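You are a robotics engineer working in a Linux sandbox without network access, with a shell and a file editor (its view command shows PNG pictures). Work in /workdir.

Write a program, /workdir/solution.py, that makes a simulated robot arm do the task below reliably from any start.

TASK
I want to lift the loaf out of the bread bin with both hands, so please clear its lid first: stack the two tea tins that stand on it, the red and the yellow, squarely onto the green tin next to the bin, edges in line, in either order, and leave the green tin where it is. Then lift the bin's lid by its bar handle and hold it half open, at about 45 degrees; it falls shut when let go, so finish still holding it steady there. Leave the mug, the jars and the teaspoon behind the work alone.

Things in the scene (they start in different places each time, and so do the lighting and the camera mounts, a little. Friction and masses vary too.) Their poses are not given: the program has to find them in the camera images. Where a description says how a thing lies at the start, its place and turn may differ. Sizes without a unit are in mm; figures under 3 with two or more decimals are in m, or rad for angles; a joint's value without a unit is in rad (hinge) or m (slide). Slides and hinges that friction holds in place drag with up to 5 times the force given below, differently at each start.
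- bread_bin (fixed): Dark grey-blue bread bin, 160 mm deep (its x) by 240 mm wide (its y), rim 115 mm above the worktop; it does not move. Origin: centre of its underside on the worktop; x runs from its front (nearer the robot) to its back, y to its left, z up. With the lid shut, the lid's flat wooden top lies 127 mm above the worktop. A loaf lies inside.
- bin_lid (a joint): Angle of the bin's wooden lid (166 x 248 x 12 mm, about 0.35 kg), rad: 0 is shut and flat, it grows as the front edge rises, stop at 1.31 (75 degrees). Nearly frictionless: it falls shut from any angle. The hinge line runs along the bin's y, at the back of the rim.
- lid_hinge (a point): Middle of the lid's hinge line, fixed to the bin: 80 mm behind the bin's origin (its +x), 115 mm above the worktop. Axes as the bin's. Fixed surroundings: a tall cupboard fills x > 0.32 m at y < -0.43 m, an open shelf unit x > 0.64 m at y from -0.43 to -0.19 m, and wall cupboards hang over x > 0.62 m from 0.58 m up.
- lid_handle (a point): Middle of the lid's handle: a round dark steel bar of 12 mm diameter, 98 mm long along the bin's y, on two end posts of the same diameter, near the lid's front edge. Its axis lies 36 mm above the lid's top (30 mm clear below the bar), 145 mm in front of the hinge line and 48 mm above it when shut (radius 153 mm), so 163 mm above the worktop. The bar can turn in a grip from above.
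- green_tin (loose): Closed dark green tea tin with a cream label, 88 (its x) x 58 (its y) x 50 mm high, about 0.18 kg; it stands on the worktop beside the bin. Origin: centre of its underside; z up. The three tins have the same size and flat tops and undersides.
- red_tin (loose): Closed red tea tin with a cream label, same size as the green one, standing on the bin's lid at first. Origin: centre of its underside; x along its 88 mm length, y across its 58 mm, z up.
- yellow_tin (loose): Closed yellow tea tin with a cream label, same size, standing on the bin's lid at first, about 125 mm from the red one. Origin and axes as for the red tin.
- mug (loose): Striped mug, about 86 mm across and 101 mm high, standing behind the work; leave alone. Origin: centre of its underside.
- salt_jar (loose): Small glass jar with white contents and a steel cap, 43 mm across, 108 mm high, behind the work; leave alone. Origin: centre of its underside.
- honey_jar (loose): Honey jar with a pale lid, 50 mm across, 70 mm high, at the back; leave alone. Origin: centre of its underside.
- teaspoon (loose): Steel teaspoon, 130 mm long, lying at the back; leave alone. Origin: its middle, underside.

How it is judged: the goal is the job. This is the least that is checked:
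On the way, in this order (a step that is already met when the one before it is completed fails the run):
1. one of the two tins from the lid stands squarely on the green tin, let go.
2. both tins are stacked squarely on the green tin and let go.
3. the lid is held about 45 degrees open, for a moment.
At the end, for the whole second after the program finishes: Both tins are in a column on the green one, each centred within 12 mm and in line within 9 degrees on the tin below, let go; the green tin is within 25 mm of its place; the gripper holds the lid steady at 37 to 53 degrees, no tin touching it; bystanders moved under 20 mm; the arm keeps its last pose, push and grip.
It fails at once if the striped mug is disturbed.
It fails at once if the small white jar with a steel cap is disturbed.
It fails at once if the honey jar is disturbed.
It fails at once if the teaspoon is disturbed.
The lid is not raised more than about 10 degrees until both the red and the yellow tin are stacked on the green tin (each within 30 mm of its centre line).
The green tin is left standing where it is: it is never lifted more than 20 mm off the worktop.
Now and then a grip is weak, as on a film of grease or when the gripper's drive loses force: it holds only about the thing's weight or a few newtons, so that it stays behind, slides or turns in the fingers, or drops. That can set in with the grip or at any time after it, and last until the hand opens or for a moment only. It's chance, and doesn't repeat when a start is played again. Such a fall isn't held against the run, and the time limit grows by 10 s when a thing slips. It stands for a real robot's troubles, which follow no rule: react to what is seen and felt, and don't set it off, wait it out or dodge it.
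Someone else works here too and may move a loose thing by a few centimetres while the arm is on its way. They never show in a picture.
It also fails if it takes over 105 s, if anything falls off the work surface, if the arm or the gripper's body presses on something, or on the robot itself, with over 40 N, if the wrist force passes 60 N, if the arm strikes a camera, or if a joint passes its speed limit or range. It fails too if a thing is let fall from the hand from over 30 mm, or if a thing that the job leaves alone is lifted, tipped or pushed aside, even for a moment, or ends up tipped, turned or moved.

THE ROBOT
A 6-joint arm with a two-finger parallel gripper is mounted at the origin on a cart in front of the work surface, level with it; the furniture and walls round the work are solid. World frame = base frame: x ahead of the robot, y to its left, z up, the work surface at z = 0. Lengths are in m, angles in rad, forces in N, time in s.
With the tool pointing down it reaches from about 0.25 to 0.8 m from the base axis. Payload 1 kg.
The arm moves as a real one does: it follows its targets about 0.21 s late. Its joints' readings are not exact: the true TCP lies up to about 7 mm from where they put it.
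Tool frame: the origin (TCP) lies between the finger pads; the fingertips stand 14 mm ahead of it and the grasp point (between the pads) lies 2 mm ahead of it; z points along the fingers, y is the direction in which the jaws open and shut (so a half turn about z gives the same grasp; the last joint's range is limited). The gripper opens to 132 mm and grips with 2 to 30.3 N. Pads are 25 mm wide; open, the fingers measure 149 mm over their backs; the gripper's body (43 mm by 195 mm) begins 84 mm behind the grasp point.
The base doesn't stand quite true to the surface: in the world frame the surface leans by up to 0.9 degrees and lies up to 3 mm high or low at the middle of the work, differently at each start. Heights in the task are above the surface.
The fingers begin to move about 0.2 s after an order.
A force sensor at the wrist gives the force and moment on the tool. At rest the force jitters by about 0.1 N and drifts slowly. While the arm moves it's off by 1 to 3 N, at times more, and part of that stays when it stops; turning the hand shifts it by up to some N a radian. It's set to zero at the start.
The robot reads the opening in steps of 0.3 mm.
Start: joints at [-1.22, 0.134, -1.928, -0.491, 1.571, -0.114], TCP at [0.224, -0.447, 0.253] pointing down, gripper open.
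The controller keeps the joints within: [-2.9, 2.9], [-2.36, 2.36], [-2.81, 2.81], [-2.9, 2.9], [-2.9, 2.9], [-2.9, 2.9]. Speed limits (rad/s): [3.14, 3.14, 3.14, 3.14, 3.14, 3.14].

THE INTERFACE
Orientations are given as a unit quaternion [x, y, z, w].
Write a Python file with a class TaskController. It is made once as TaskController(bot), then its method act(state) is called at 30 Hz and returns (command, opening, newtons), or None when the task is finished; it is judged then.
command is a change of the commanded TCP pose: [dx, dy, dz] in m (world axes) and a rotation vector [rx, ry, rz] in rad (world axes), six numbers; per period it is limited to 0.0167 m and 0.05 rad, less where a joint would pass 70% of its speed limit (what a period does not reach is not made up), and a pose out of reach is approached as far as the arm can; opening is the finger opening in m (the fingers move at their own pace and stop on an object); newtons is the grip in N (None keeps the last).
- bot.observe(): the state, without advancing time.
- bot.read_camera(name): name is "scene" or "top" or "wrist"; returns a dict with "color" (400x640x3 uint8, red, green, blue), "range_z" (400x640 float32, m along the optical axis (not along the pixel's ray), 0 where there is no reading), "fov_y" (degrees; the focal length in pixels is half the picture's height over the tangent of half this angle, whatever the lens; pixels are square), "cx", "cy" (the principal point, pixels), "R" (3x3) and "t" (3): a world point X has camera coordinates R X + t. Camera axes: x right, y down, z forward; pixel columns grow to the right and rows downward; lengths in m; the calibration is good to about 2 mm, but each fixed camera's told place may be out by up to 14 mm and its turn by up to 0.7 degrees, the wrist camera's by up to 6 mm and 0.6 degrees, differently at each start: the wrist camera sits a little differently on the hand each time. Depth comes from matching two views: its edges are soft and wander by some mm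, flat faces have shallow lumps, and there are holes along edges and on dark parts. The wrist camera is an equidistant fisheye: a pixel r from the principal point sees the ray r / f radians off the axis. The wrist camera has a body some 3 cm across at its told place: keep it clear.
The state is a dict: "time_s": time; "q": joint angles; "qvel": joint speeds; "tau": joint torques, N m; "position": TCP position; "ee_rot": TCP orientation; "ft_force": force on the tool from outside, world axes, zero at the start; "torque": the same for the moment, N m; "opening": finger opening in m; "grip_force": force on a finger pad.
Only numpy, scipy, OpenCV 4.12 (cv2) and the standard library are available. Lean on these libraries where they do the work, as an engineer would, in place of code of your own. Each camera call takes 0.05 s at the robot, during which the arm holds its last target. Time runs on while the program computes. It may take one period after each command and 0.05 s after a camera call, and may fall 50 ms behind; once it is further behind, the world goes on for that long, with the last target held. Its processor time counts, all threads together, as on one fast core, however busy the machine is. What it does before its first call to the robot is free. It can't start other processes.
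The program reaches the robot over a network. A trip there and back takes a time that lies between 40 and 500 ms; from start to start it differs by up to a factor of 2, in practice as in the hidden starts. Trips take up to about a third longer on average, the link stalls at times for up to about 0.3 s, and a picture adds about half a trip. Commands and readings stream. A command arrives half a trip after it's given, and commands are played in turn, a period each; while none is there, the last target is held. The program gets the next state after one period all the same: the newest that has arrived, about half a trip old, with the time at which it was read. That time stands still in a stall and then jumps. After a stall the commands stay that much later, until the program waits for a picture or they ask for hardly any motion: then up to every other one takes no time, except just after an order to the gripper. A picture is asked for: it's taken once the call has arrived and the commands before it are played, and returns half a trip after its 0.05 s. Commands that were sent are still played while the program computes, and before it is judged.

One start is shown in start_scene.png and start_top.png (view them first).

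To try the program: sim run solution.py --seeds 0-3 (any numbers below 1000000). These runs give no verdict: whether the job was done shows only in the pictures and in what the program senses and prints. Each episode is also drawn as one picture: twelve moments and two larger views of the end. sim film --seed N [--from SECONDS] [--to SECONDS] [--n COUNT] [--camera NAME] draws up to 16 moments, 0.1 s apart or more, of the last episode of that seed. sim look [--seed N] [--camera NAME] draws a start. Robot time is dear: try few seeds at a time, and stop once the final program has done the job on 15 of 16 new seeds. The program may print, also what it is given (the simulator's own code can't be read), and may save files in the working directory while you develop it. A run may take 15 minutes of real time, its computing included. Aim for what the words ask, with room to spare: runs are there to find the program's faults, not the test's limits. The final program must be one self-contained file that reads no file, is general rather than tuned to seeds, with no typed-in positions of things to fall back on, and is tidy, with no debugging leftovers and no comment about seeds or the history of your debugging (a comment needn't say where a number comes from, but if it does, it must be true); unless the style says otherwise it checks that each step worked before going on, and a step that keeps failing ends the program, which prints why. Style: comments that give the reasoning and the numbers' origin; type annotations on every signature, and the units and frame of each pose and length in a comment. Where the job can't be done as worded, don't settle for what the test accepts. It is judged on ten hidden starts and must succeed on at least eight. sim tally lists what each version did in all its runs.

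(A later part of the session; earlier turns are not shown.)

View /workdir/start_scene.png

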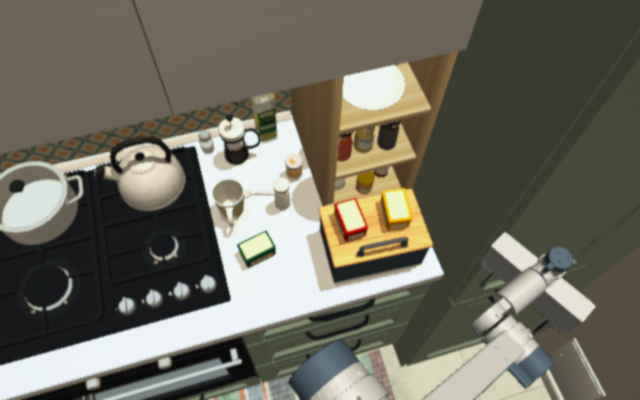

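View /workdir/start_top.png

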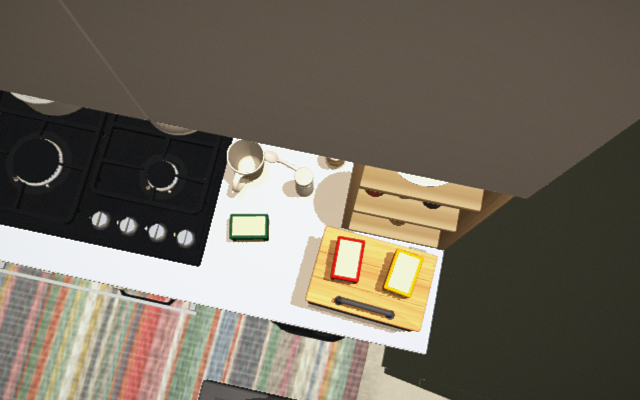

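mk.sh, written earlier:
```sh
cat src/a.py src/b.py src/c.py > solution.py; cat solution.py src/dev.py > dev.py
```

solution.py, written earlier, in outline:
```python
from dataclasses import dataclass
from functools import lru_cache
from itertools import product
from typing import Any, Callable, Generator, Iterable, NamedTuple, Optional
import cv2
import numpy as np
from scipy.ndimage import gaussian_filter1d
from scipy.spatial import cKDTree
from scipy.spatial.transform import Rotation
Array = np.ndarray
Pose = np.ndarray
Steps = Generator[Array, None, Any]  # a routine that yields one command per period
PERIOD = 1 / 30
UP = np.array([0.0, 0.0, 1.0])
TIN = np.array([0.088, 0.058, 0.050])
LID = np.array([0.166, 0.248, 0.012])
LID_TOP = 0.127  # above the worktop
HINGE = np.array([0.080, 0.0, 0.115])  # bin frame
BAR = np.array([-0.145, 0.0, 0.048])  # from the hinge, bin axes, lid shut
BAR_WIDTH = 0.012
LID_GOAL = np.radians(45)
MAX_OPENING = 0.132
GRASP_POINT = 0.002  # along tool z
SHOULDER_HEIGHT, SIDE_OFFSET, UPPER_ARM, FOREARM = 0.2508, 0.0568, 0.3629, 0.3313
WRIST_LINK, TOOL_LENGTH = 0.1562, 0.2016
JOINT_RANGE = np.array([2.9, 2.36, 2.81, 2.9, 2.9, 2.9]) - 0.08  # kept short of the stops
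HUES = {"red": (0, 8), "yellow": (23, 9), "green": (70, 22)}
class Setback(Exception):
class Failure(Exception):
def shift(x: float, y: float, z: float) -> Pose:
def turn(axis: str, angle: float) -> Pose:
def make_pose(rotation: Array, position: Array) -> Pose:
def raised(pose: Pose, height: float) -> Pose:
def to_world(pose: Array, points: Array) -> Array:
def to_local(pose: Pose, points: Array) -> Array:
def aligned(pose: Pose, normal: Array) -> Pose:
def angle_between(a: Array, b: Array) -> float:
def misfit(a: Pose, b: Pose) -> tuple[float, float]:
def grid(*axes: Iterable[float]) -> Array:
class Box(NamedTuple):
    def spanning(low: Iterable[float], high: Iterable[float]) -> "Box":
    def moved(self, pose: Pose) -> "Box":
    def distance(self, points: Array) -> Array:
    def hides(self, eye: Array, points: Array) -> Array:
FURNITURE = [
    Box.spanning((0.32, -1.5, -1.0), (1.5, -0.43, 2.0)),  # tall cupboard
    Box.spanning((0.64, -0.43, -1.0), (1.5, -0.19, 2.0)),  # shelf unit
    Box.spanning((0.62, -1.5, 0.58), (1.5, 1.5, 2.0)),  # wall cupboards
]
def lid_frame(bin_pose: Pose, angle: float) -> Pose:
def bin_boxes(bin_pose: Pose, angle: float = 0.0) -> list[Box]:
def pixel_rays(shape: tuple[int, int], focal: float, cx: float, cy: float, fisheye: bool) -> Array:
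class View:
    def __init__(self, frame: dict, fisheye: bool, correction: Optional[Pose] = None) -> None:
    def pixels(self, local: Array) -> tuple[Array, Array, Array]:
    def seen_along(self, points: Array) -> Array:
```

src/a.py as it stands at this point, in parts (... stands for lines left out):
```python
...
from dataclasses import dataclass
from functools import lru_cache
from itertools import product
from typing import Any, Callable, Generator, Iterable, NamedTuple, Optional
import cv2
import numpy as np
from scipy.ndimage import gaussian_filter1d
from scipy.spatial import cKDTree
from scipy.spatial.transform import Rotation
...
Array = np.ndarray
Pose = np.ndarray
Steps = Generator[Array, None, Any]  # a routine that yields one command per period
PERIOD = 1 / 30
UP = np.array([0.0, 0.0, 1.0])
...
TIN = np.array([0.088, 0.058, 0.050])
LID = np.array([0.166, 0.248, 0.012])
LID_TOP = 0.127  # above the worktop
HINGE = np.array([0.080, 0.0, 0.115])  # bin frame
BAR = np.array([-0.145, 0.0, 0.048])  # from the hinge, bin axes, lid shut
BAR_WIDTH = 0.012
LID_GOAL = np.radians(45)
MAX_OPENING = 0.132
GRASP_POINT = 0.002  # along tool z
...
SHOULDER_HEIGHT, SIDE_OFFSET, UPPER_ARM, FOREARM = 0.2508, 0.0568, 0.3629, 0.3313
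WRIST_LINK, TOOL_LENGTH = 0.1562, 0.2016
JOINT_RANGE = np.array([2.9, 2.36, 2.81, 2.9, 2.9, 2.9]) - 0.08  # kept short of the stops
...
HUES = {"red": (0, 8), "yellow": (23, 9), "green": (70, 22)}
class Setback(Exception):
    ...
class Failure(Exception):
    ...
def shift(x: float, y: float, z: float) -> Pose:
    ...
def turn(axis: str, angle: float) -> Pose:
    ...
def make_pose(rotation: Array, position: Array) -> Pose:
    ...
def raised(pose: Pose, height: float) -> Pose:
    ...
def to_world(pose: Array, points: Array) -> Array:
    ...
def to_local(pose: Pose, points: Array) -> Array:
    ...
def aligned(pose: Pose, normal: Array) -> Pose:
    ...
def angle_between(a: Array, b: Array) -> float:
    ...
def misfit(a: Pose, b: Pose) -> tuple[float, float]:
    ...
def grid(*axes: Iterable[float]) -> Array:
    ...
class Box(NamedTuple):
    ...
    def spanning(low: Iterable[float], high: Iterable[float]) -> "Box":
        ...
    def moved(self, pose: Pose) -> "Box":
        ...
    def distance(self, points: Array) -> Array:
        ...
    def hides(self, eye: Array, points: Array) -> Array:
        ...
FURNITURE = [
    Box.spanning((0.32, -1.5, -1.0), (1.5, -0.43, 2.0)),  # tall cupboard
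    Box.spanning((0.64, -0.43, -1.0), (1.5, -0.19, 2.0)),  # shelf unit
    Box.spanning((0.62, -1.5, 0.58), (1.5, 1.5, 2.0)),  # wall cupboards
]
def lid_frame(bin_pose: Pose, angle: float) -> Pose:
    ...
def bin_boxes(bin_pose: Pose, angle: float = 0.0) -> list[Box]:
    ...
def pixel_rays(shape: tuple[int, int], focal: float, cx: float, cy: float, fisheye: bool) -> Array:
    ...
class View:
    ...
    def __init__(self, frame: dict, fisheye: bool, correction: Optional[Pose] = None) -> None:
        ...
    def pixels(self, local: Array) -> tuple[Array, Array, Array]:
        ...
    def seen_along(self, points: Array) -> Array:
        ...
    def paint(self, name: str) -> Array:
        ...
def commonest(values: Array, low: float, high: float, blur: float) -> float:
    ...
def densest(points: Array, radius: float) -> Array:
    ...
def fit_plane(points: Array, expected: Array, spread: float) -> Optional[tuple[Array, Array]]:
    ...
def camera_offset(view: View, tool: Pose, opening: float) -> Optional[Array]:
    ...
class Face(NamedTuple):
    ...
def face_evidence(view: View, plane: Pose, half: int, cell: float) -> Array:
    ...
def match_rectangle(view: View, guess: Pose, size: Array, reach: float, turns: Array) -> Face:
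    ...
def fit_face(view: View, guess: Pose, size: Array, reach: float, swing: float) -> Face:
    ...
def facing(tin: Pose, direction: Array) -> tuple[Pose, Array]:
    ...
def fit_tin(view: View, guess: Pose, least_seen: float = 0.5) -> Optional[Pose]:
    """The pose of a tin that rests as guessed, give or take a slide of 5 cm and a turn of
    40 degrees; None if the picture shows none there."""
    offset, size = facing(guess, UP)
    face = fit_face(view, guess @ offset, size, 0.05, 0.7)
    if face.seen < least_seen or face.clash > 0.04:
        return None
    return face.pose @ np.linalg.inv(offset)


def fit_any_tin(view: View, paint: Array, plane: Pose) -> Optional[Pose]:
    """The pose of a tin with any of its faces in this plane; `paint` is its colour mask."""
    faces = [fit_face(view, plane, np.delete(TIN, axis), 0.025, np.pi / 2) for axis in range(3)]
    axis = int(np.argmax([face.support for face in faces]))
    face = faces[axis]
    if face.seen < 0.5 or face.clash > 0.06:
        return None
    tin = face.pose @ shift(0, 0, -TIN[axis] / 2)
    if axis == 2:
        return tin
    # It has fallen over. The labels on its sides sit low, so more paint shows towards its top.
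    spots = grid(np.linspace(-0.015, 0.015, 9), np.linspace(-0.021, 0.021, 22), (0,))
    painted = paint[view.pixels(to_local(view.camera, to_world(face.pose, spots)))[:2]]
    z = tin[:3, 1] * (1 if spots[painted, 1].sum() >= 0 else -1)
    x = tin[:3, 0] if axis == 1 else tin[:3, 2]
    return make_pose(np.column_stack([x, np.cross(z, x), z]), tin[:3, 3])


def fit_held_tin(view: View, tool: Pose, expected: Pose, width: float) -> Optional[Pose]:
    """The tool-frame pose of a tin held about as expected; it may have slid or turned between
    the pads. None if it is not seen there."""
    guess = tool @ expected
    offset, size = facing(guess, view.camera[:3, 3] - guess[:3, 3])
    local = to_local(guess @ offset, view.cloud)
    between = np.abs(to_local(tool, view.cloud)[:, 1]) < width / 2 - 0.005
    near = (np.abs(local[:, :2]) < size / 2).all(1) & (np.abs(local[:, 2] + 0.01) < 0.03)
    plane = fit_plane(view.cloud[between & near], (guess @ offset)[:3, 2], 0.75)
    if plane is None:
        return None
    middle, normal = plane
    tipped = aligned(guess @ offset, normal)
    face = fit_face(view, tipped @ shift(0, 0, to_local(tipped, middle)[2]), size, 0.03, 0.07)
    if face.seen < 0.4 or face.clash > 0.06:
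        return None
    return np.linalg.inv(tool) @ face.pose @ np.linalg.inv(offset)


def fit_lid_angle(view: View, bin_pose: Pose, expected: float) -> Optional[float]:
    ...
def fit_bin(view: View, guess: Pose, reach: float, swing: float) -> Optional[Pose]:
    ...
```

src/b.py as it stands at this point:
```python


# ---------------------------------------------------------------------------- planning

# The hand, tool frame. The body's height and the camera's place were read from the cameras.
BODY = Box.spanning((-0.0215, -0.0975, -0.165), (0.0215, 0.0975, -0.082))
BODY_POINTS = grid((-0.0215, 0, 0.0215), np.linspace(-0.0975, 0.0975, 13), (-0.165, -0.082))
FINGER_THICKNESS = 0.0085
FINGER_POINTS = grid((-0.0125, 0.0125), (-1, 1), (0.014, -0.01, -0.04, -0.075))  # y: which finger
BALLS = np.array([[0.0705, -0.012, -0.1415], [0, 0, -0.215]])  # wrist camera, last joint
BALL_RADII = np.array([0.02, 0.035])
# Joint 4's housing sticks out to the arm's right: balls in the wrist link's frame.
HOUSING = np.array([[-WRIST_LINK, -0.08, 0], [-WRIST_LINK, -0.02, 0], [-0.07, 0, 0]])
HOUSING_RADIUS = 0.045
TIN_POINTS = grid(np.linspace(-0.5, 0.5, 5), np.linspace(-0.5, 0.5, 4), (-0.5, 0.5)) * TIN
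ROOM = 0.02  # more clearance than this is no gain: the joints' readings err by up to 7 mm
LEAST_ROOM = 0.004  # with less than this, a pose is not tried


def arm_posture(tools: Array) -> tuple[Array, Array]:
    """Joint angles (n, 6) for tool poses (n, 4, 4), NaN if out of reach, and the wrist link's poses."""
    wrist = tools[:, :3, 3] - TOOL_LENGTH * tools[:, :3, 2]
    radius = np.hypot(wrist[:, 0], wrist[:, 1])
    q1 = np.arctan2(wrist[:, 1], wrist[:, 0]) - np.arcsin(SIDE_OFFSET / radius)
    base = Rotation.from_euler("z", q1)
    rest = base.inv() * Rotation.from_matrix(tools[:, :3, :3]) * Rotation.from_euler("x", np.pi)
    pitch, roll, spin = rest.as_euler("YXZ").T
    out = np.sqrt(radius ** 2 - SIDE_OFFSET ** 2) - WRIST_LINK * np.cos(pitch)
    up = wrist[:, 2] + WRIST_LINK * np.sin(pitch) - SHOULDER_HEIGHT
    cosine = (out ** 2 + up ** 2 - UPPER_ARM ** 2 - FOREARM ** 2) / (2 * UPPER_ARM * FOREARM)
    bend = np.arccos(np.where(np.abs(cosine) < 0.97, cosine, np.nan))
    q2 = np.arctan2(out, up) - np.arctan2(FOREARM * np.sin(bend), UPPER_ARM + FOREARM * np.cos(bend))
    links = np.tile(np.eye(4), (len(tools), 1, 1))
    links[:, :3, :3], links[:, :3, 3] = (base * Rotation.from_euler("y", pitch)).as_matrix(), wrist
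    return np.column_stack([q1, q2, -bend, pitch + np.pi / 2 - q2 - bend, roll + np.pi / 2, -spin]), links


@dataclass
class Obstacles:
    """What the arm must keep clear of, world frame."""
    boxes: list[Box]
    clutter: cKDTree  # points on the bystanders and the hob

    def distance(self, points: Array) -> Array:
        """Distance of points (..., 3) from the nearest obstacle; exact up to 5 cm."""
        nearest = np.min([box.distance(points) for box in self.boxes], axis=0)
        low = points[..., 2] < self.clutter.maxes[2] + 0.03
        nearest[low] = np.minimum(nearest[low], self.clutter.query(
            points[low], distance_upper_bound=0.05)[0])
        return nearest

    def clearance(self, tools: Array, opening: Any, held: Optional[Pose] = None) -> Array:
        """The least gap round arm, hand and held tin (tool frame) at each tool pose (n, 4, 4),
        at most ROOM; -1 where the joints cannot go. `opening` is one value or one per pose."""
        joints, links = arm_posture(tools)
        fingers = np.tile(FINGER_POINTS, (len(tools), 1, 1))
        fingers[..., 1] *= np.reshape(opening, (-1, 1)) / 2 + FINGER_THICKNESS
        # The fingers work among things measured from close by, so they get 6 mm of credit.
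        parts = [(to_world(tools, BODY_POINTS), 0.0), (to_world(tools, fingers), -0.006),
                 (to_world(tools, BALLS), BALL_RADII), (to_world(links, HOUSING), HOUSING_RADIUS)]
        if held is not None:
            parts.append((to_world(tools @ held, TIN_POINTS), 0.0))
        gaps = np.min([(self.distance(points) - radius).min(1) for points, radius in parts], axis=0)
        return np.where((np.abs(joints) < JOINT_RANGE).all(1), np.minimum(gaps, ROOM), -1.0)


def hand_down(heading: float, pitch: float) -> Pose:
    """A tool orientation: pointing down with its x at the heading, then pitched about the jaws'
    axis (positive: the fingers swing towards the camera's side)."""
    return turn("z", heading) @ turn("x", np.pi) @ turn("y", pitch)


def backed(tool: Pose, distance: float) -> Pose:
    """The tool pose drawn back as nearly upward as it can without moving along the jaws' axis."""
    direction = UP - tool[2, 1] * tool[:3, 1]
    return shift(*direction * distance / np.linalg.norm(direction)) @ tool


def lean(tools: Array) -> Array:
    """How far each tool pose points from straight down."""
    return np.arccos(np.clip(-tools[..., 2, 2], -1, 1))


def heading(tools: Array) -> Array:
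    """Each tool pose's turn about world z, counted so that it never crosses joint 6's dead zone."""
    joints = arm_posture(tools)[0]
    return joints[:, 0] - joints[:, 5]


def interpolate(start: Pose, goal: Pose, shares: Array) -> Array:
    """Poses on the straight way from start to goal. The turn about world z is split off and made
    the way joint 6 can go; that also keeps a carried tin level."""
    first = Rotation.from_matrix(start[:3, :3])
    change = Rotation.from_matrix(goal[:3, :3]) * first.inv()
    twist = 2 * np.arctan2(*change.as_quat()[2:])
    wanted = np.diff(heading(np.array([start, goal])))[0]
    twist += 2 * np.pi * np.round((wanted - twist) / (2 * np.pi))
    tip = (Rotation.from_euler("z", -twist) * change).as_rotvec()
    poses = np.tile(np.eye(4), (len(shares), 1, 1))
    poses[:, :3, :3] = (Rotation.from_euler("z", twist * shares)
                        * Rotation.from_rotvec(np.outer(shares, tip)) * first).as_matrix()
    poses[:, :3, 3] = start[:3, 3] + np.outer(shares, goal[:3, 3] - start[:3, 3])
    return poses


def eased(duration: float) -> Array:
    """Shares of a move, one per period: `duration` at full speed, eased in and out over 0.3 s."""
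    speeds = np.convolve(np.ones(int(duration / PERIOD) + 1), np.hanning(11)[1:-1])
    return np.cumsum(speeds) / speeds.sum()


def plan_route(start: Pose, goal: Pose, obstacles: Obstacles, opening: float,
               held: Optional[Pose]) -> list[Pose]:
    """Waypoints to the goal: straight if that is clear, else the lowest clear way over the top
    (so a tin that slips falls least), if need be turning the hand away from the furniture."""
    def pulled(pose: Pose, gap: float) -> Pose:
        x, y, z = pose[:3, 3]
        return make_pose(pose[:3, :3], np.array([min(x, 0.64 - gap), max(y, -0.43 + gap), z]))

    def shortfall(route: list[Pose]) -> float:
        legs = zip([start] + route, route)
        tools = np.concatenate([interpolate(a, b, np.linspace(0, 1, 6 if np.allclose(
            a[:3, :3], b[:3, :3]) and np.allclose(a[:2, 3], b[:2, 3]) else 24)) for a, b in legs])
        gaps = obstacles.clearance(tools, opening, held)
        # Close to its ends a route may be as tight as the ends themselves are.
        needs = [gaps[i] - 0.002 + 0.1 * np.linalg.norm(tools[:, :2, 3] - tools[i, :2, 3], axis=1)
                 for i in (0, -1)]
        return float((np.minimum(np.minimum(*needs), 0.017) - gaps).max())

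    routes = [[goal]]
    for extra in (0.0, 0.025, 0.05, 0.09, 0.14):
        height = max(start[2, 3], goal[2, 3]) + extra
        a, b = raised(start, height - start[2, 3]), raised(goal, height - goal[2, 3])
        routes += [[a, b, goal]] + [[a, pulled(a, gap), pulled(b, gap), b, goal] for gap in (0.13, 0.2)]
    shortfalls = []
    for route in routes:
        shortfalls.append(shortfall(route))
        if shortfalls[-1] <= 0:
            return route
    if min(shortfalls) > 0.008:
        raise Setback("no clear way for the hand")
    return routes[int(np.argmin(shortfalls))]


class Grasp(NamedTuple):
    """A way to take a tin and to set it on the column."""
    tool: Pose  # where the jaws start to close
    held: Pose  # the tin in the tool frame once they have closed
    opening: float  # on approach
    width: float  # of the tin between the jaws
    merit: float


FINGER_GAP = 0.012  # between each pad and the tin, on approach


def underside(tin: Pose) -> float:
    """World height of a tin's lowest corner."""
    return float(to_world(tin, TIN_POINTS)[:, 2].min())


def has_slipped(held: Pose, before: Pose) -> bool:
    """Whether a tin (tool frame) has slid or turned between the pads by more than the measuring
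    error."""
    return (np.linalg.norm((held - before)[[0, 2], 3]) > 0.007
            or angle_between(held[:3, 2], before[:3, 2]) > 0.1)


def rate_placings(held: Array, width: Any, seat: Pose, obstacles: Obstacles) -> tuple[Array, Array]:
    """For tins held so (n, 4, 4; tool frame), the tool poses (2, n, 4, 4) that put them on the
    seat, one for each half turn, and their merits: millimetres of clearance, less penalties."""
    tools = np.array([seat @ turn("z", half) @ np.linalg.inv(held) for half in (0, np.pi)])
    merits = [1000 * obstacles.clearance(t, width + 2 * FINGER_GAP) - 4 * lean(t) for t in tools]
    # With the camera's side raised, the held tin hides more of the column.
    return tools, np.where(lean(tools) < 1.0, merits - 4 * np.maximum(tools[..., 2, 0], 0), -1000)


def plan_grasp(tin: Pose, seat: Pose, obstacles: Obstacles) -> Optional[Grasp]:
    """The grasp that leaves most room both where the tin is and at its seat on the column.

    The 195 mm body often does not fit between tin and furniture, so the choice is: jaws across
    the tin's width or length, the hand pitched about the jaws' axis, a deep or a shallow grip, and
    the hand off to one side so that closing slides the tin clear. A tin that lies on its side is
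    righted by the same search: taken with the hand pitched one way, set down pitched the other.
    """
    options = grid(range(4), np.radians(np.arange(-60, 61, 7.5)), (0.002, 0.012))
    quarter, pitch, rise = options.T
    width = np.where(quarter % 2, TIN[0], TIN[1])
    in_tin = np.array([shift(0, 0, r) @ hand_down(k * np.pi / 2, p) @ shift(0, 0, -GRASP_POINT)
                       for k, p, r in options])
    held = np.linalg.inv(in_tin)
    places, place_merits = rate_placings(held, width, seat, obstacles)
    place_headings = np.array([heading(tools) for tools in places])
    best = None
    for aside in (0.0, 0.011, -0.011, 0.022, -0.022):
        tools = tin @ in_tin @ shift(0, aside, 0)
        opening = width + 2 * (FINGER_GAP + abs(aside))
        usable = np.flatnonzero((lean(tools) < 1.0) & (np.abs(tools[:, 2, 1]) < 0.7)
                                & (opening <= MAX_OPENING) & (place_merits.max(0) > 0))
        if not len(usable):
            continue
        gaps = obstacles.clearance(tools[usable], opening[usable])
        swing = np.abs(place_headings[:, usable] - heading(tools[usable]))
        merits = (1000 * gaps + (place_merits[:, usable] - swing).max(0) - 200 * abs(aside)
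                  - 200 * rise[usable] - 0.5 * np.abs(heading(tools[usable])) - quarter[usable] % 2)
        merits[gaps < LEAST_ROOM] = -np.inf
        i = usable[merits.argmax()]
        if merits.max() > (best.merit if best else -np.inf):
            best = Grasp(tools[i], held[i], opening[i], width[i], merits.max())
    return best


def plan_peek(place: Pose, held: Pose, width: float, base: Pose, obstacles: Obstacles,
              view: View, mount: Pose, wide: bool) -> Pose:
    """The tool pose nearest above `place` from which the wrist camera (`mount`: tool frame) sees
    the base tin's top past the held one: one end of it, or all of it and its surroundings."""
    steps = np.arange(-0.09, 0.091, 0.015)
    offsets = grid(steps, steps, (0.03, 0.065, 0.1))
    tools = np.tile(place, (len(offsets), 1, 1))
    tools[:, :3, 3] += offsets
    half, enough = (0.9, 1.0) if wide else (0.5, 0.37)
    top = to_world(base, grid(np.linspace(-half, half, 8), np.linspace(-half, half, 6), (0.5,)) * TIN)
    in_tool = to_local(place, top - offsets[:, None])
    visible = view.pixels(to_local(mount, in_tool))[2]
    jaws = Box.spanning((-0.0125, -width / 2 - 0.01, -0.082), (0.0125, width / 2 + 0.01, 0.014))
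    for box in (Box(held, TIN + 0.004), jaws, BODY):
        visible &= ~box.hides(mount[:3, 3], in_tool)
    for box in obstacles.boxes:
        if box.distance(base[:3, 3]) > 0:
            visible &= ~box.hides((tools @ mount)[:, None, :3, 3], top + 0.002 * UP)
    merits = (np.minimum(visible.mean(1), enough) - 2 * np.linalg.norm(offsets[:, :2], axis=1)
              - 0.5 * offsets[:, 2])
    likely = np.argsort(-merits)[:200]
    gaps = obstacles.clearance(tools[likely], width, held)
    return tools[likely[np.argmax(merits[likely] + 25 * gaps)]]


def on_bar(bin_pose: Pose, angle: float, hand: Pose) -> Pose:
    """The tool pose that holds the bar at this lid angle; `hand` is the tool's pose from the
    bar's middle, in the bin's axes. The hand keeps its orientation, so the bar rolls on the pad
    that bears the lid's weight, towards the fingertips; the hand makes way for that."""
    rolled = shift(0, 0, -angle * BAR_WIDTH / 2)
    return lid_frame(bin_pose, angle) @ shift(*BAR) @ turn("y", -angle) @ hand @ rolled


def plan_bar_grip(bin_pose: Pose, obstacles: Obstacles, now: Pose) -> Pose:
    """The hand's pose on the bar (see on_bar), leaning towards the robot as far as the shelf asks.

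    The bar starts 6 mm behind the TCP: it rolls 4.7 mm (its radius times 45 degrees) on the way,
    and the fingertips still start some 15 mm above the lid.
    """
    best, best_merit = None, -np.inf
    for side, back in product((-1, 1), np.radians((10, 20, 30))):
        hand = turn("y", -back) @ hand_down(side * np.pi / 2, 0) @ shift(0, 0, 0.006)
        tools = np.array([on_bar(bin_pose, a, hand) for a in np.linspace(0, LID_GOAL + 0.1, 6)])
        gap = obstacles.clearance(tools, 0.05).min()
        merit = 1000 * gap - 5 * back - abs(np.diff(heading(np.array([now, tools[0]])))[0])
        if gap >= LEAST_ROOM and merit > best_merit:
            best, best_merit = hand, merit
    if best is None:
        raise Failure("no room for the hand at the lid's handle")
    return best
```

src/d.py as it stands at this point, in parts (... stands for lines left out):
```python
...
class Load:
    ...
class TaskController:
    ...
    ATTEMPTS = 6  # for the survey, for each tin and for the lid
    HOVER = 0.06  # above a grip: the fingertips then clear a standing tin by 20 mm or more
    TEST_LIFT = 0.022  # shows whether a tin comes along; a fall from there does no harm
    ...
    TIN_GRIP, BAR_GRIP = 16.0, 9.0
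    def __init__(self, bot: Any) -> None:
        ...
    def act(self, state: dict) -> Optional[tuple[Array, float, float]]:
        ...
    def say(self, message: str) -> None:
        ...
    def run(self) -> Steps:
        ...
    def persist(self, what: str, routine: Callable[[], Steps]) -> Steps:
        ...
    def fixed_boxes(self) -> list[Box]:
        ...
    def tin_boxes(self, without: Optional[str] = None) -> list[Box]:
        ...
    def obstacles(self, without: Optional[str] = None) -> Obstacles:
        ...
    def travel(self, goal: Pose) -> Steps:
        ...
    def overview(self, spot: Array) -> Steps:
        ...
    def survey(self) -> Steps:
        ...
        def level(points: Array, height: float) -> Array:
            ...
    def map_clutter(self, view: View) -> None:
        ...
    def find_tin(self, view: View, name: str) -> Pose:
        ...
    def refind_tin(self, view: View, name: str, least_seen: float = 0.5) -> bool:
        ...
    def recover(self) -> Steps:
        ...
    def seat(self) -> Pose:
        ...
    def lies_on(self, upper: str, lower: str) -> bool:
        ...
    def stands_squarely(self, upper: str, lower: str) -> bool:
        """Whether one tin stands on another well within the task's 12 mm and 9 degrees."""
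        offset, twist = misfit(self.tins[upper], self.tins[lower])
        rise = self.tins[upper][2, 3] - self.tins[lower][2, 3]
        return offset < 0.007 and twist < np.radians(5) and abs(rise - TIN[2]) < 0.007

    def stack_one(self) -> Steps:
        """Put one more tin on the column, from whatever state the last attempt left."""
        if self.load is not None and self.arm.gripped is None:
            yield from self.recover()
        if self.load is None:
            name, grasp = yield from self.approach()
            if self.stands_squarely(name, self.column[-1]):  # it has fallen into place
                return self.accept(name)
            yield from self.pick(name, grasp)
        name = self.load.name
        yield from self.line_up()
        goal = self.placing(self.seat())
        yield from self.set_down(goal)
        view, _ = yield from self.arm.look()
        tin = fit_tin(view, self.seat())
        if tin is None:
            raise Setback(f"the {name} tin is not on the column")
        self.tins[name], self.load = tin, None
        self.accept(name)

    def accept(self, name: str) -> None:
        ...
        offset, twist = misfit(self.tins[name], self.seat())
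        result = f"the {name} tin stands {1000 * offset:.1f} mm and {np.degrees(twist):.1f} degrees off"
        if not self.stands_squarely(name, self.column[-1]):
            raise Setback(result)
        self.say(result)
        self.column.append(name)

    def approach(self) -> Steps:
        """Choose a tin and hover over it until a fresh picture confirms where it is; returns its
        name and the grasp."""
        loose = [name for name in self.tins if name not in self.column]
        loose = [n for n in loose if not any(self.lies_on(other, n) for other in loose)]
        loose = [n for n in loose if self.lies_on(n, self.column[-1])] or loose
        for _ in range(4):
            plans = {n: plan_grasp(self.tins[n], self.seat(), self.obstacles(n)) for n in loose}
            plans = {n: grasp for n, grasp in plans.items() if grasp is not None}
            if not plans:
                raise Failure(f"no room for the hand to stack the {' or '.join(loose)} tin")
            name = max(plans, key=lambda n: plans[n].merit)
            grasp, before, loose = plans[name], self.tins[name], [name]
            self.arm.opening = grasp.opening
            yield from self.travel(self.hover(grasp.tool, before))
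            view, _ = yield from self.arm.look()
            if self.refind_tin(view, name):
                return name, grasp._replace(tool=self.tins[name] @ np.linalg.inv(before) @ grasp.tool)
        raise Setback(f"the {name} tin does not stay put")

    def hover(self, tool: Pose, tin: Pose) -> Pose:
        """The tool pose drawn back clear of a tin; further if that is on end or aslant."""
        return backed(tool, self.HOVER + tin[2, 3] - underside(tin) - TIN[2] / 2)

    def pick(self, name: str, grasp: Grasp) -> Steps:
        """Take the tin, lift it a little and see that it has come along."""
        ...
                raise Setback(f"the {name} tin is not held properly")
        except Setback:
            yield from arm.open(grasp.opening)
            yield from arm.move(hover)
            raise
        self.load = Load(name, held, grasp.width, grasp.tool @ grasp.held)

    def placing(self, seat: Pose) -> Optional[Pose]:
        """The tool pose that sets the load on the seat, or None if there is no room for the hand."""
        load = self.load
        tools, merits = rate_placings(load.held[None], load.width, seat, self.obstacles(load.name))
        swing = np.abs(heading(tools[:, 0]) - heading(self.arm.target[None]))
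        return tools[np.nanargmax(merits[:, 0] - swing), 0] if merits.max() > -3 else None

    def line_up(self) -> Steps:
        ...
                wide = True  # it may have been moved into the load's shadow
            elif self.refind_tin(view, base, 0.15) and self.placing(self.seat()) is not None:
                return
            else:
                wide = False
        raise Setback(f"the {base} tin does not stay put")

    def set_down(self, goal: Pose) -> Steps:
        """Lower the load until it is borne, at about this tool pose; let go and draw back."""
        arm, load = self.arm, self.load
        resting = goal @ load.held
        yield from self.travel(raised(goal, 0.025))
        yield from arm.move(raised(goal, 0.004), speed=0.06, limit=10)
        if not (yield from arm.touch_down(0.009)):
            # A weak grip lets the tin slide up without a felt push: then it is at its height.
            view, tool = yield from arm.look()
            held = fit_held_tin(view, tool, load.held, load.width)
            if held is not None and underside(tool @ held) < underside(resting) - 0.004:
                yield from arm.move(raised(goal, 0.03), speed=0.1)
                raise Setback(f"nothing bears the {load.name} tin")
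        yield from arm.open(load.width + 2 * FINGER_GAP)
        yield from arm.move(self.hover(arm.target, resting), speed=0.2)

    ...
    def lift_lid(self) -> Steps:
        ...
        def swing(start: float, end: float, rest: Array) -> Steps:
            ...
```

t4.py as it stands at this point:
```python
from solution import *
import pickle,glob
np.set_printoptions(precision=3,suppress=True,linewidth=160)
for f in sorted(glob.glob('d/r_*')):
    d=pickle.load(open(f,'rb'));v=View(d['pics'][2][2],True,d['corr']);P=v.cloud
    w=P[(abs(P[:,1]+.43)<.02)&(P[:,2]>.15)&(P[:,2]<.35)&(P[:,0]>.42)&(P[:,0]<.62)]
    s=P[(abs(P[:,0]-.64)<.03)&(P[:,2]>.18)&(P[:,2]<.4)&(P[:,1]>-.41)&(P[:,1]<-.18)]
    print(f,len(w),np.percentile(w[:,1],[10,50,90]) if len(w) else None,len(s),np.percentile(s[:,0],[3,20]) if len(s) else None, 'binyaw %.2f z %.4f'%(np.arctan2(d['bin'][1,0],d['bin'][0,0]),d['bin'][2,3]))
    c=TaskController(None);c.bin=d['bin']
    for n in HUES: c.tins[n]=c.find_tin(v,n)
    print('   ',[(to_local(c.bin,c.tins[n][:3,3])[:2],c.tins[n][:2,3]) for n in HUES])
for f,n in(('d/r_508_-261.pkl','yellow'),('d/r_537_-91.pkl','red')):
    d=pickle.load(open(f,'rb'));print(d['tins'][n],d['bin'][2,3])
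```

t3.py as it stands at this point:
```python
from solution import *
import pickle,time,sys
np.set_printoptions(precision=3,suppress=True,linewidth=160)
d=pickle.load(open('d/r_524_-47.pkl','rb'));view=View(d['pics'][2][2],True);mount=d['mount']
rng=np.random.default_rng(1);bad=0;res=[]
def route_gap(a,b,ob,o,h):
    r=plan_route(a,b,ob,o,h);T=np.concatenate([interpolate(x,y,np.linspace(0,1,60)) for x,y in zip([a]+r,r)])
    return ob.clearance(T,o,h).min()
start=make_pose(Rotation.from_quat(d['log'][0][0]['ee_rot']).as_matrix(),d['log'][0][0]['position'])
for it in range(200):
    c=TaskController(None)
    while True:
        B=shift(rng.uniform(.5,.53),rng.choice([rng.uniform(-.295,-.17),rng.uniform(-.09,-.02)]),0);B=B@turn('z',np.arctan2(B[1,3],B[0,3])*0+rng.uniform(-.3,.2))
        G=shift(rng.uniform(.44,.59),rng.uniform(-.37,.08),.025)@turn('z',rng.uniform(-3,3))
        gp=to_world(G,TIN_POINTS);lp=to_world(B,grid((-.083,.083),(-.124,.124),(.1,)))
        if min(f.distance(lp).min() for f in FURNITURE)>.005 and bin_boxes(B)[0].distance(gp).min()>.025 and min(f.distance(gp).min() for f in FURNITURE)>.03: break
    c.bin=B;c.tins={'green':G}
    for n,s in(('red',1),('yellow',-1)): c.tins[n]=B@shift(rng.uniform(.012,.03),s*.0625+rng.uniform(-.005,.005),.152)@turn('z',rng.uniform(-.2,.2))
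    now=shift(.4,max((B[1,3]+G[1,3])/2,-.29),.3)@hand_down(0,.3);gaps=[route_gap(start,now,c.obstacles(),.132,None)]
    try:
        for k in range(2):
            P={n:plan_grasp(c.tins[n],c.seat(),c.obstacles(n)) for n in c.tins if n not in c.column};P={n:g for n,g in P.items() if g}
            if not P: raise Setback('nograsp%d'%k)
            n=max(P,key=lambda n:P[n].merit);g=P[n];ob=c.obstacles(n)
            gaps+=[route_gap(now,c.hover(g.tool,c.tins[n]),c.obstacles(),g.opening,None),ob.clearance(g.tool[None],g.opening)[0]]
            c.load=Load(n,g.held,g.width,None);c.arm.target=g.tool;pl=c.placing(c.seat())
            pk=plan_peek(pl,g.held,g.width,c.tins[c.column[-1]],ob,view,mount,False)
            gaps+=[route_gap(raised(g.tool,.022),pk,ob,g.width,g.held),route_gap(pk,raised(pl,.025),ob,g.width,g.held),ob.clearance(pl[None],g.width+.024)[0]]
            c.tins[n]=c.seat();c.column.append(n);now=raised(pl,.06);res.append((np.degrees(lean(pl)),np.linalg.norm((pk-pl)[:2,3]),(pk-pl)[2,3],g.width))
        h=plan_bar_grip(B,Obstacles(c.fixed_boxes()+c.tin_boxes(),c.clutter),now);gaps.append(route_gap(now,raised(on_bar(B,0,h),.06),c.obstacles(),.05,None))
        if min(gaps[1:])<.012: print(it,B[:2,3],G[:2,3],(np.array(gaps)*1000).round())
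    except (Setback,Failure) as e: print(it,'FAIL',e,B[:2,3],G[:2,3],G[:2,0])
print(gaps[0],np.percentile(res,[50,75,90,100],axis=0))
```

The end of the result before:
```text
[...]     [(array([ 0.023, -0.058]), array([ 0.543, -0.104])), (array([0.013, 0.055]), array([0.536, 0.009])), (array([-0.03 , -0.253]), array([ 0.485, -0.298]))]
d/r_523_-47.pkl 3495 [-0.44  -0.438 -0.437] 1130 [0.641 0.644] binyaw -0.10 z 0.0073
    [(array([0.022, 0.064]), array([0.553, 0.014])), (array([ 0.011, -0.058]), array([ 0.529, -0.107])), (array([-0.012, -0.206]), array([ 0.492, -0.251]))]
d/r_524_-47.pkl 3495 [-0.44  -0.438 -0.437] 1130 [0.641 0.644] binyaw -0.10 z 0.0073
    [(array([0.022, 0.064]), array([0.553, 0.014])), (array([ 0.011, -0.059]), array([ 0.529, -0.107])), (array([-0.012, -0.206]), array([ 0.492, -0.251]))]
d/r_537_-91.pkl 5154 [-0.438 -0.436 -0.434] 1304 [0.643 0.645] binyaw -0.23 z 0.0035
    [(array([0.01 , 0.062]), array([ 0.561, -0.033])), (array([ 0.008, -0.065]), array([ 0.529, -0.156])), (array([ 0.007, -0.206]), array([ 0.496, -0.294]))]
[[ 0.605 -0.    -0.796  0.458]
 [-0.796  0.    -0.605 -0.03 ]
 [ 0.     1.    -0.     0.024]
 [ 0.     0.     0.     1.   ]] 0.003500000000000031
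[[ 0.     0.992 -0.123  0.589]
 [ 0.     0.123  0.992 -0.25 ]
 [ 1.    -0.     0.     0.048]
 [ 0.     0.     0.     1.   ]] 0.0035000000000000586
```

```bash
cd /workdir; cat > ed.py <<'E'
def sub(path,pairs):
    s=open(path).read()
    for a,b in pairs:
        if isinstance(a,tuple): a=s[s.index(a[0]):s.index(a[1])]
        assert s.count(a)==1,(path,a,s.count(a))
        s=s.replace(a,b)
    open(path,'w').write(s)
E
python3 - <<'E'
from ed import sub
sub('src/a.py',[(('def fit_any_tin','def fit_held_tin'),'''def fit_any_tin(view: View, paint: Array, plane: Pose) -> Optional[Pose]:
    """The pose of a tin with any of its faces in this plane; `paint` is its colour mask."""
    faces = [fit_face(view, plane, np.delete(TIN, axis) - 0.002, 0.025, np.pi / 2) for axis in range(3)]
    axis = int(np.argmax([face.support for face in faces]))
    spots = grid(np.linspace(-0.015, 0.015, 9), np.linspace(-0.021, 0.021, 22), (0,))
    painted = paint[view.pixels(to_local(view.camera, to_world(faces[axis].pose, spots)))[:2]]
    upturned = painted.mean() > 0.85  # only the underside has no label
    axis = 2 if upturned else axis
    if faces[axis].seen < 0.5 or faces[axis].clash > 0.06:
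        return None
    tin = faces[axis].pose @ shift(0, 0, -TIN[axis] / 2)
    if axis == 2:
        return tin @ turn("x", np.pi) if upturned else tin
    # It lies on a side or an end. The labels there sit low, so more paint shows towards its top.
    z = tin[:3, 1] * (1 if spots[painted, 1].sum() >= 0 else -1)
    x = tin[:3, 0] if axis == 1 else tin[:3, 2]
    return make_pose(np.column_stack([x, np.cross(z, x), z]), tin[:3, 3])


'''),
("face = fit_face(view, guess @ offset, size, 0.05, 0.7)","face = fit_face(view, guess @ offset, size - 0.002, 0.05, 0.7)  # its edges are rounded"),
])
sub('src/b.py',[
("LEAST_ROOM = 0.004","LEAST_ROOM = 0.003"),
(('class Grasp(','def plan_peek'),'''def underside(tin: Pose) -> float:
    """World height of a tin's lowest corner."""
    return float(to_world(tin, TIN_POINTS)[:, 2].min())


def has_slipped(held: Pose, before: Pose) -> bool:
    """Whether a tin (tool frame) has slid or turned between the pads by more than the measuring
    error."""
    return (np.linalg.norm((held - before)[[0, 2], 3]) > 0.007
            or angle_between(held[:3, 2], before[:3, 2]) > 0.1)


def list_grips() -> tuple[Array, Array, Array]:
    """Every way to hold a tin: tool poses in its frame, its width between the jaws, and a cost.

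    The jaws close along any of its axes, the hand comes from any side, and the pads cover its
    middle (so its weight hardly turns it) or, for a higher hand, stop 10 mm short of that.
    """
    tools, widths, costs = [], [], []
    axes = np.eye(3)
    for axis, sign, step, short in product(range(3), (1, -1), range(48), (0.0, 0.01)):
        y = sign * axes[axis]
        z = np.cos(step * np.pi / 24) * axes[axis - 1] + np.sin(step * np.pi / 24) * axes[axis - 2]
        tools.append(make_pose(np.column_stack([np.cross(y, z), y, z]), -z * (GRASP_POINT + 0.002 + short)))
        widths.append(TIN[axis])
        costs.append(200 * short + (axis == 0))
    return np.array(tools), np.array(widths), np.array(costs)


GRIPS, GRIP_WIDTHS, GRIP_COSTS = list_grips()
FINGER_GAP = 0.012  # between each pad and the tin, on approach and on letting go


def rate(tools: Array, openings: Array, obstacles: Obstacles, least: float = LEAST_ROOM) -> Array:
    """The merit of working at each tool pose: millimetres of clearance, less a little for a
    leaning hand; -inf where it does not fit, leans past 57 degrees or has a finger underneath."""
    merits = np.full(len(tools), -np.inf)
    usable = (lean(tools) < 1.0) & (np.abs(tools[:, 2, 1]) < 0.7)
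    if usable.any():
        gaps = obstacles.clearance(tools[usable], openings[usable])
        merits[usable] = np.where(gaps >= least, 1000 * gaps - 3 * lean(tools[usable]), -np.inf)
    return merits


def both_ways(seat: Pose) -> list[Pose]:
    """An upright tin fills its seat just as well after a half turn."""
    return [seat, seat @ turn("z", np.pi)]


class Grasp(NamedTuple):
    """A way to take a tin."""
    tool: Pose  # where the jaws start to close
    held: Pose  # the tin in the tool frame once they have closed
    opening: float  # on approach
    width: float  # of the tin between the jaws
    merit: float


def plan_grasp(tin: Pose, goals: list[Pose], obstacles: Obstacles) -> Optional[Grasp]:
    """The grasp that leaves most room both where the tin is and at one of its goal poses.

    The hand's 195 mm body often does not fit beside the cupboard, so the hand may also stand off
    to one side: closing the jaws then slides the tin clear. A tin that lies on its side is
    righted by the same search: taken with the hand pitched one way, set down pitched the other.
    """
    places = np.array([goal @ GRIPS for goal in goals])
    place_merits = np.array([rate(tools, GRIP_WIDTHS + 2 * FINGER_GAP, obstacles) for tools in places])
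    place_merits -= 4 * np.maximum(places[..., 2, 0], 0)  # a raised camera sees less past the tin
    fits = np.flatnonzero(np.isfinite(place_merits).any(0))
    if not len(fits):
        return None
    place_headings = np.array([heading(tools[fits]) for tools in places])
    best = None
    for aside in (0.0, 0.01, -0.01, 0.02, -0.02, 0.028, -0.028):
        tools = tin @ GRIPS[fits] @ shift(0, aside, 0)
        openings = np.minimum(GRIP_WIDTHS[fits] + 2 * (FINGER_GAP + abs(aside)), MAX_OPENING)
        headings = heading(tools)
        merits = (rate(tools, openings, obstacles) - GRIP_COSTS[fits] - 200 * abs(aside)
                  + (place_merits[:, fits] - np.nan_to_num(np.abs(place_headings - headings))).max(0)
                  - 0.5 * np.nan_to_num(np.abs(headings)))
        merits[(openings - GRIP_WIDTHS[fits]) / 2 - abs(aside) < 0.008] = -np.inf
        i = merits.argmax()
        if merits[i] > (best.merit if best else -np.inf):
            best = Grasp(tools[i], np.linalg.inv(GRIPS[fits[i]]), openings[i], GRIP_WIDTHS[fits[i]], merits[i])
    return best


def plan_parking(tin: Pose, seat: Pose, bin_pose: Pose, obstacles: Obstacles) -> Optional[Pose]:
    """For a fallen tin that no single grasp can right: the best pose on the bin's lid that one
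    grasp can bring it to and another can take it on from."""
    grips, openings = GRIPS[::4], GRIP_WIDTHS[::4] + 2 * FINGER_GAP  # deep grips, every 15 degrees
    at_start = rate(tin @ grips, openings, obstacles)
    at_seat = np.max([rate(goal @ grips, openings, obstacles) for goal in both_ways(seat)], axis=0)
    useful = np.isfinite(at_start) | np.isfinite(at_seat)
    rests = [shift(0, 0, TIN[2] / 2)] + [shift(0, 0, TIN[i] / 2) @ turn(axis, sign * np.pi / 2)
                                         for i, axis in enumerate("yx") for sign in (1, -1)]
    best, best_merit = None, -np.inf
    for y, yaw, rest in product((-0.06, 0.0, 0.06), np.arange(8) * np.pi / 4, rests):
        spot = bin_pose @ shift(0.018, y, LID_TOP) @ turn("z", yaw) @ rest
        if obstacles.distance(to_world(raised(spot, 0.02), TIN_POINTS)).min() < 0.015:
            continue
        there = rate(spot @ grips[useful], openings[useful], obstacles)
        merit = (at_start[useful] + there).max() + (there + at_seat[useful]).max()
        if merit > best_merit:
            best, best_merit = spot, merit
    return best


'''),
(('def plan_peek','    tools = np.tile(place'),'''def plan_peek(place: Pose, held: Pose, width: float, base: Pose, obstacles: Obstacles,
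              view: View, mount: Pose, wide: bool) -> Pose:
    """The tool pose nearest above `place` from which the wrist camera (`mount`: tool frame) sees
    the base tin's top past the held one. Normally a strip with two corners will do, and the load
    stays over the column, where a fall does least harm; `wide` asks for all of it and more."""
    steps = np.array([0.008, 0.016, 0.026, 0.04, 0.06, 0.09])
    offsets = grid(*[np.r_[0, steps, -steps]] * 2, (0.03, 0.065, 0.1))
'''),
("(0.9, 1.0) if wide else (0.5, 0.37)","(0.9, 1.0) if wide else (0.45, 0.2)"),
("np.linspace(-half, half, 8), np.linspace(-half, half, 6)","np.linspace(-half, half, 10), np.linspace(-half, half, 5)"),
])
sub('src/d.py',[
('''            name, grasp = yield from self.approach()
            if self.stands_squarely(name, self.column[-1]):  # it has fallen into place
                return self.accept(name)
            yield from self.pick(name, grasp)
        name = self.load.name
        yield from self.line_up()
        goal = self.placing(self.seat())
        yield from self.set_down(goal)
''','''            name, grasp, parking = yield from self.approach()
            if self.stands_squarely(name, self.column[-1]):  # it has fallen into place
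                return self.accept(name)
            yield from self.pick(name, grasp)
            if parking is not None:
                yield from self.put_aside(parking)
        name = self.load.name
        yield from self.set_down((yield from self.line_up()))
'''),
(('    def approach(','    def hover('),'''    def choose(self, names: list[str]) -> tuple[str, Grasp, Optional[Pose]]:
        """The handiest of these tins, its grasp, and where to park it if it needs two grasps."""
        plans = [(name, plan_grasp(self.tins[name], both_ways(self.seat()), self.obstacles(name)))
                 for name in names]
        plans = [(name, grasp, None) for name, grasp in plans if grasp is not None]
        if plans:
            return max(plans, key=lambda plan: plan[1].merit)
        for name in names:
            parking = plan_parking(self.tins[name], self.seat(), self.bin, self.obstacles(name))
            if parking is not None:
                return name, plan_grasp(self.tins[name], [parking], self.obstacles(name)), parking
        raise Failure(f"no room for the hand to stack the {' or '.join(names)} tin")

    def approach(self) -> Steps:
        """Choose a tin and hover over it until a fresh picture confirms where it is; returns what
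        `choose` does."""
        loose = [name for name in self.tins if name not in self.column]
        loose = [n for n in loose if not any(self.lies_on(other, n) for other in loose)]
        loose = [n for n in loose if self.lies_on(n, self.column[-1])] or loose
        for _ in range(4):
            name, grasp, parking = self.choose(loose)
            before, loose = self.tins[name], [name]
            self.arm.opening = grasp.opening
            yield from self.travel(self.hover(grasp.tool, before))
            view, _ = yield from self.arm.look()
            if self.refind_tin(view, name):
                nudge = self.tins[name] @ np.linalg.inv(before)
                return name, grasp._replace(tool=nudge @ grasp.tool), parking
        raise Setback(f"the {name} tin does not stay put")

'''),
(('    def placing(','    def set_down('),'''    def placing(self) -> Optional[Pose]:
        """The tool pose that sets the load on its seat, or None if there is no room for the hand."""
        load = self.load
        tools = np.array(both_ways(self.seat())) @ np.linalg.inv(load.held)
        merits = rate(tools, np.full(2, load.width + 2 * FINGER_GAP), self.obstacles(load.name), 0.0)
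        merits -= np.nan_to_num(np.abs(heading(tools) - heading(self.arm.target[None])))
        return tools[merits.argmax()] if np.isfinite(merits).any() else None

    def line_up(self) -> Steps:
        """Carry the load to the column and measure both in one picture, so that the camera's
        errors cancel; returns the tool pose that sets it down."""
        arm, load, base = self.arm, self.load, self.column[-1]
        wide = confirmed = False
        for _ in range(6):
            goal = self.placing()
            if goal is None:
                yield from self.put_aside(load.source)
            if confirmed:
                return goal
            yield from self.travel(plan_peek(goal, load.held, load.width, self.tins[base],
                                             self.obstacles(load.name), arm.view, arm.mount, wide))
            view, tool = yield from arm.look()
            held = fit_held_tin(view, tool, load.held, load.width)
            if held is None:
                raise Setback(f"the {load.name} tin is not seen between the fingers")
            if has_slipped(held, load.held):
                self.say(f"the {load.name} tin has shifted in the fingers")
            load.held = held
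            # If the base is not seen, it has probably been moved to where the load hides it.
            wide = not wide and fit_tin(view, self.tins[base], 0.08) is None
            confirmed = not wide and self.refind_tin(view, base, 0.08)
        raise Setback(f"the {base} tin does not stay put")

    def put_aside(self, spot: Pose) -> Steps:
        """Set the load down in this pose and start over with a new grasp."""
        name = self.load.name
        yield from self.set_down(spot @ np.linalg.inv(self.load.held))
        self.tins[name], self.load = spot, None
        raise Setback(f"the {name} tin cannot be stacked as it was held, and is set down for a new grasp")

'''),
("raised(goal, 0.004), speed=0.06","raised(goal, 0.005), speed=0.06"),
("touch_down(0.009)","touch_down(0.012)"),
("return offset < 0.007 and twist < np.radians(5) and abs(rise - TIN[2]) < 0.007","upright = self.tins[upper][2, 2] > 0\n        return upright and offset < 0.007 and twist < np.radians(5) and abs(rise - TIN[2]) < 0.007"),
])
E
sh mk.sh; sed -i 's/plan_grasp(c.tins\[n\],c.seat()/plan_grasp(c.tins[n],both_ways(c.seat())/; s/c.placing(c.seat())/c.placing()/; s/range(200)/range(120)/' t3.py
cat > t5.py <<'E'
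from solution import *
import pickle,time
np.set_printoptions(precision=3,suppress=True,linewidth=160)
for f,n in(('d/r_508_-261.pkl','yellow'),('d/r_537_-91.pkl','red')):
    d=pickle.load(open(f,'rb'));c=TaskController(None);c.bin=d['bin'];c.clutter=cKDTree(d['clutter']);c.tins=d['tins'];c.column=['green',{'red':'yellow','yellow':'red'}[n]]
    for nm,t,fr in d['pics'][2:]:
        if t<(11 if n=='yellow' else 24): continue
        v=View(fr,True,d['corr'])
        try: p=c.find_tin(v,n);print(round(t,1),p[:3,3],p[:3,2],p[:3,0],fit_tin(v,p) is not None);c.tins[n]=p
        except Setback as e: print(round(t,1),e)
    t=time.process_time()
    try: print(c.choose([n]))
    except Failure as e: print(e)
    print(time.process_time()-t)
E
python3 t5.py; python3 t3.py
```

```text
13.4 [ 0.458 -0.03   0.028] [-0. -0. -1.] [ 0.595 -0.804  0.   ] True
15.4 [ 0.458 -0.034  0.027] [-0. -0. -1.] [ 0.625 -0.781  0.   ] True
18.9 [ 0.459 -0.034  0.027] [-0. -0. -1.] [ 0.608 -0.794  0.   ] True
23.3 [ 0.462 -0.026  0.03 ] [-0. -0. -1.] [ 0.597 -0.802  0.   ] True
27.9 [ 0.462 -0.027  0.03 ] [-0. -0. -1.] [ 0.596 -0.803  0.   ] True
('yellow', Grasp(tool=array([[ 0.363, -0.803,  0.473,  0.455],
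       [-0.489, -0.596, -0.637, -0.018],
       [ 0.793,  0.   , -0.609,  0.038],
       [ 0.   ,  0.   ,  0.   ,  1.   ]]), held=array([[ 0.609, -0.   , -0.793, -0.   ],
       [ 0.   ,  1.   ,  0.   ,  0.   ],
       [ 0.793,  0.   ,  0.609,  0.014],
       [ 0.   ,  0.   ,  0.   ,  1.   ]]), opening=np.float64(0.082), width=np.float64(0.058), merit=np.float64(20.991238946516557)), array([[-0.   , -0.992, -0.125,  0.519],
       [ 0.   , -0.125,  0.992, -0.2  ],
       [-1.   ,  0.   ,  0.   ,  0.175],
       [ 0.   ,  0.   ,  0.   ,  1.   ]]))
0.23846645100000008
25.6 [ 0.59  -0.247  0.049] [-0.102  0.995  0.   ] [0. 0. 1.] True
27.0 [ 0.589 -0.25   0.048] [-0.1    0.995  0.   ] [0. 0. 1.] True
28.7 [ 0.591 -0.251  0.047] [-0.112  0.994  0.   ] [0. 0. 1.] True
no room for the hand to stack the red tin
0.18124897799999973
26 FAIL nograsp0 [ 0.51  -0.056] [ 0.558 -0.345] [-0.074 -0.997]
30 [ 0.526 -0.051] [ 0.563 -0.245] [ 7. 20. 20. 20. 20. 11. 11. 20. 20. 20. 11. 20.]
41 FAIL nograsp0 [ 0.52  -0.074] [ 0.55  -0.344] [0.998 0.057]
0.007499619175897587 [[ 0.     0.016  0.03   0.058]
 [ 7.5    0.016  0.03   0.058]
 [ 7.5    0.018  0.03   0.088]
 [52.5    0.062  0.1    0.088]]
```

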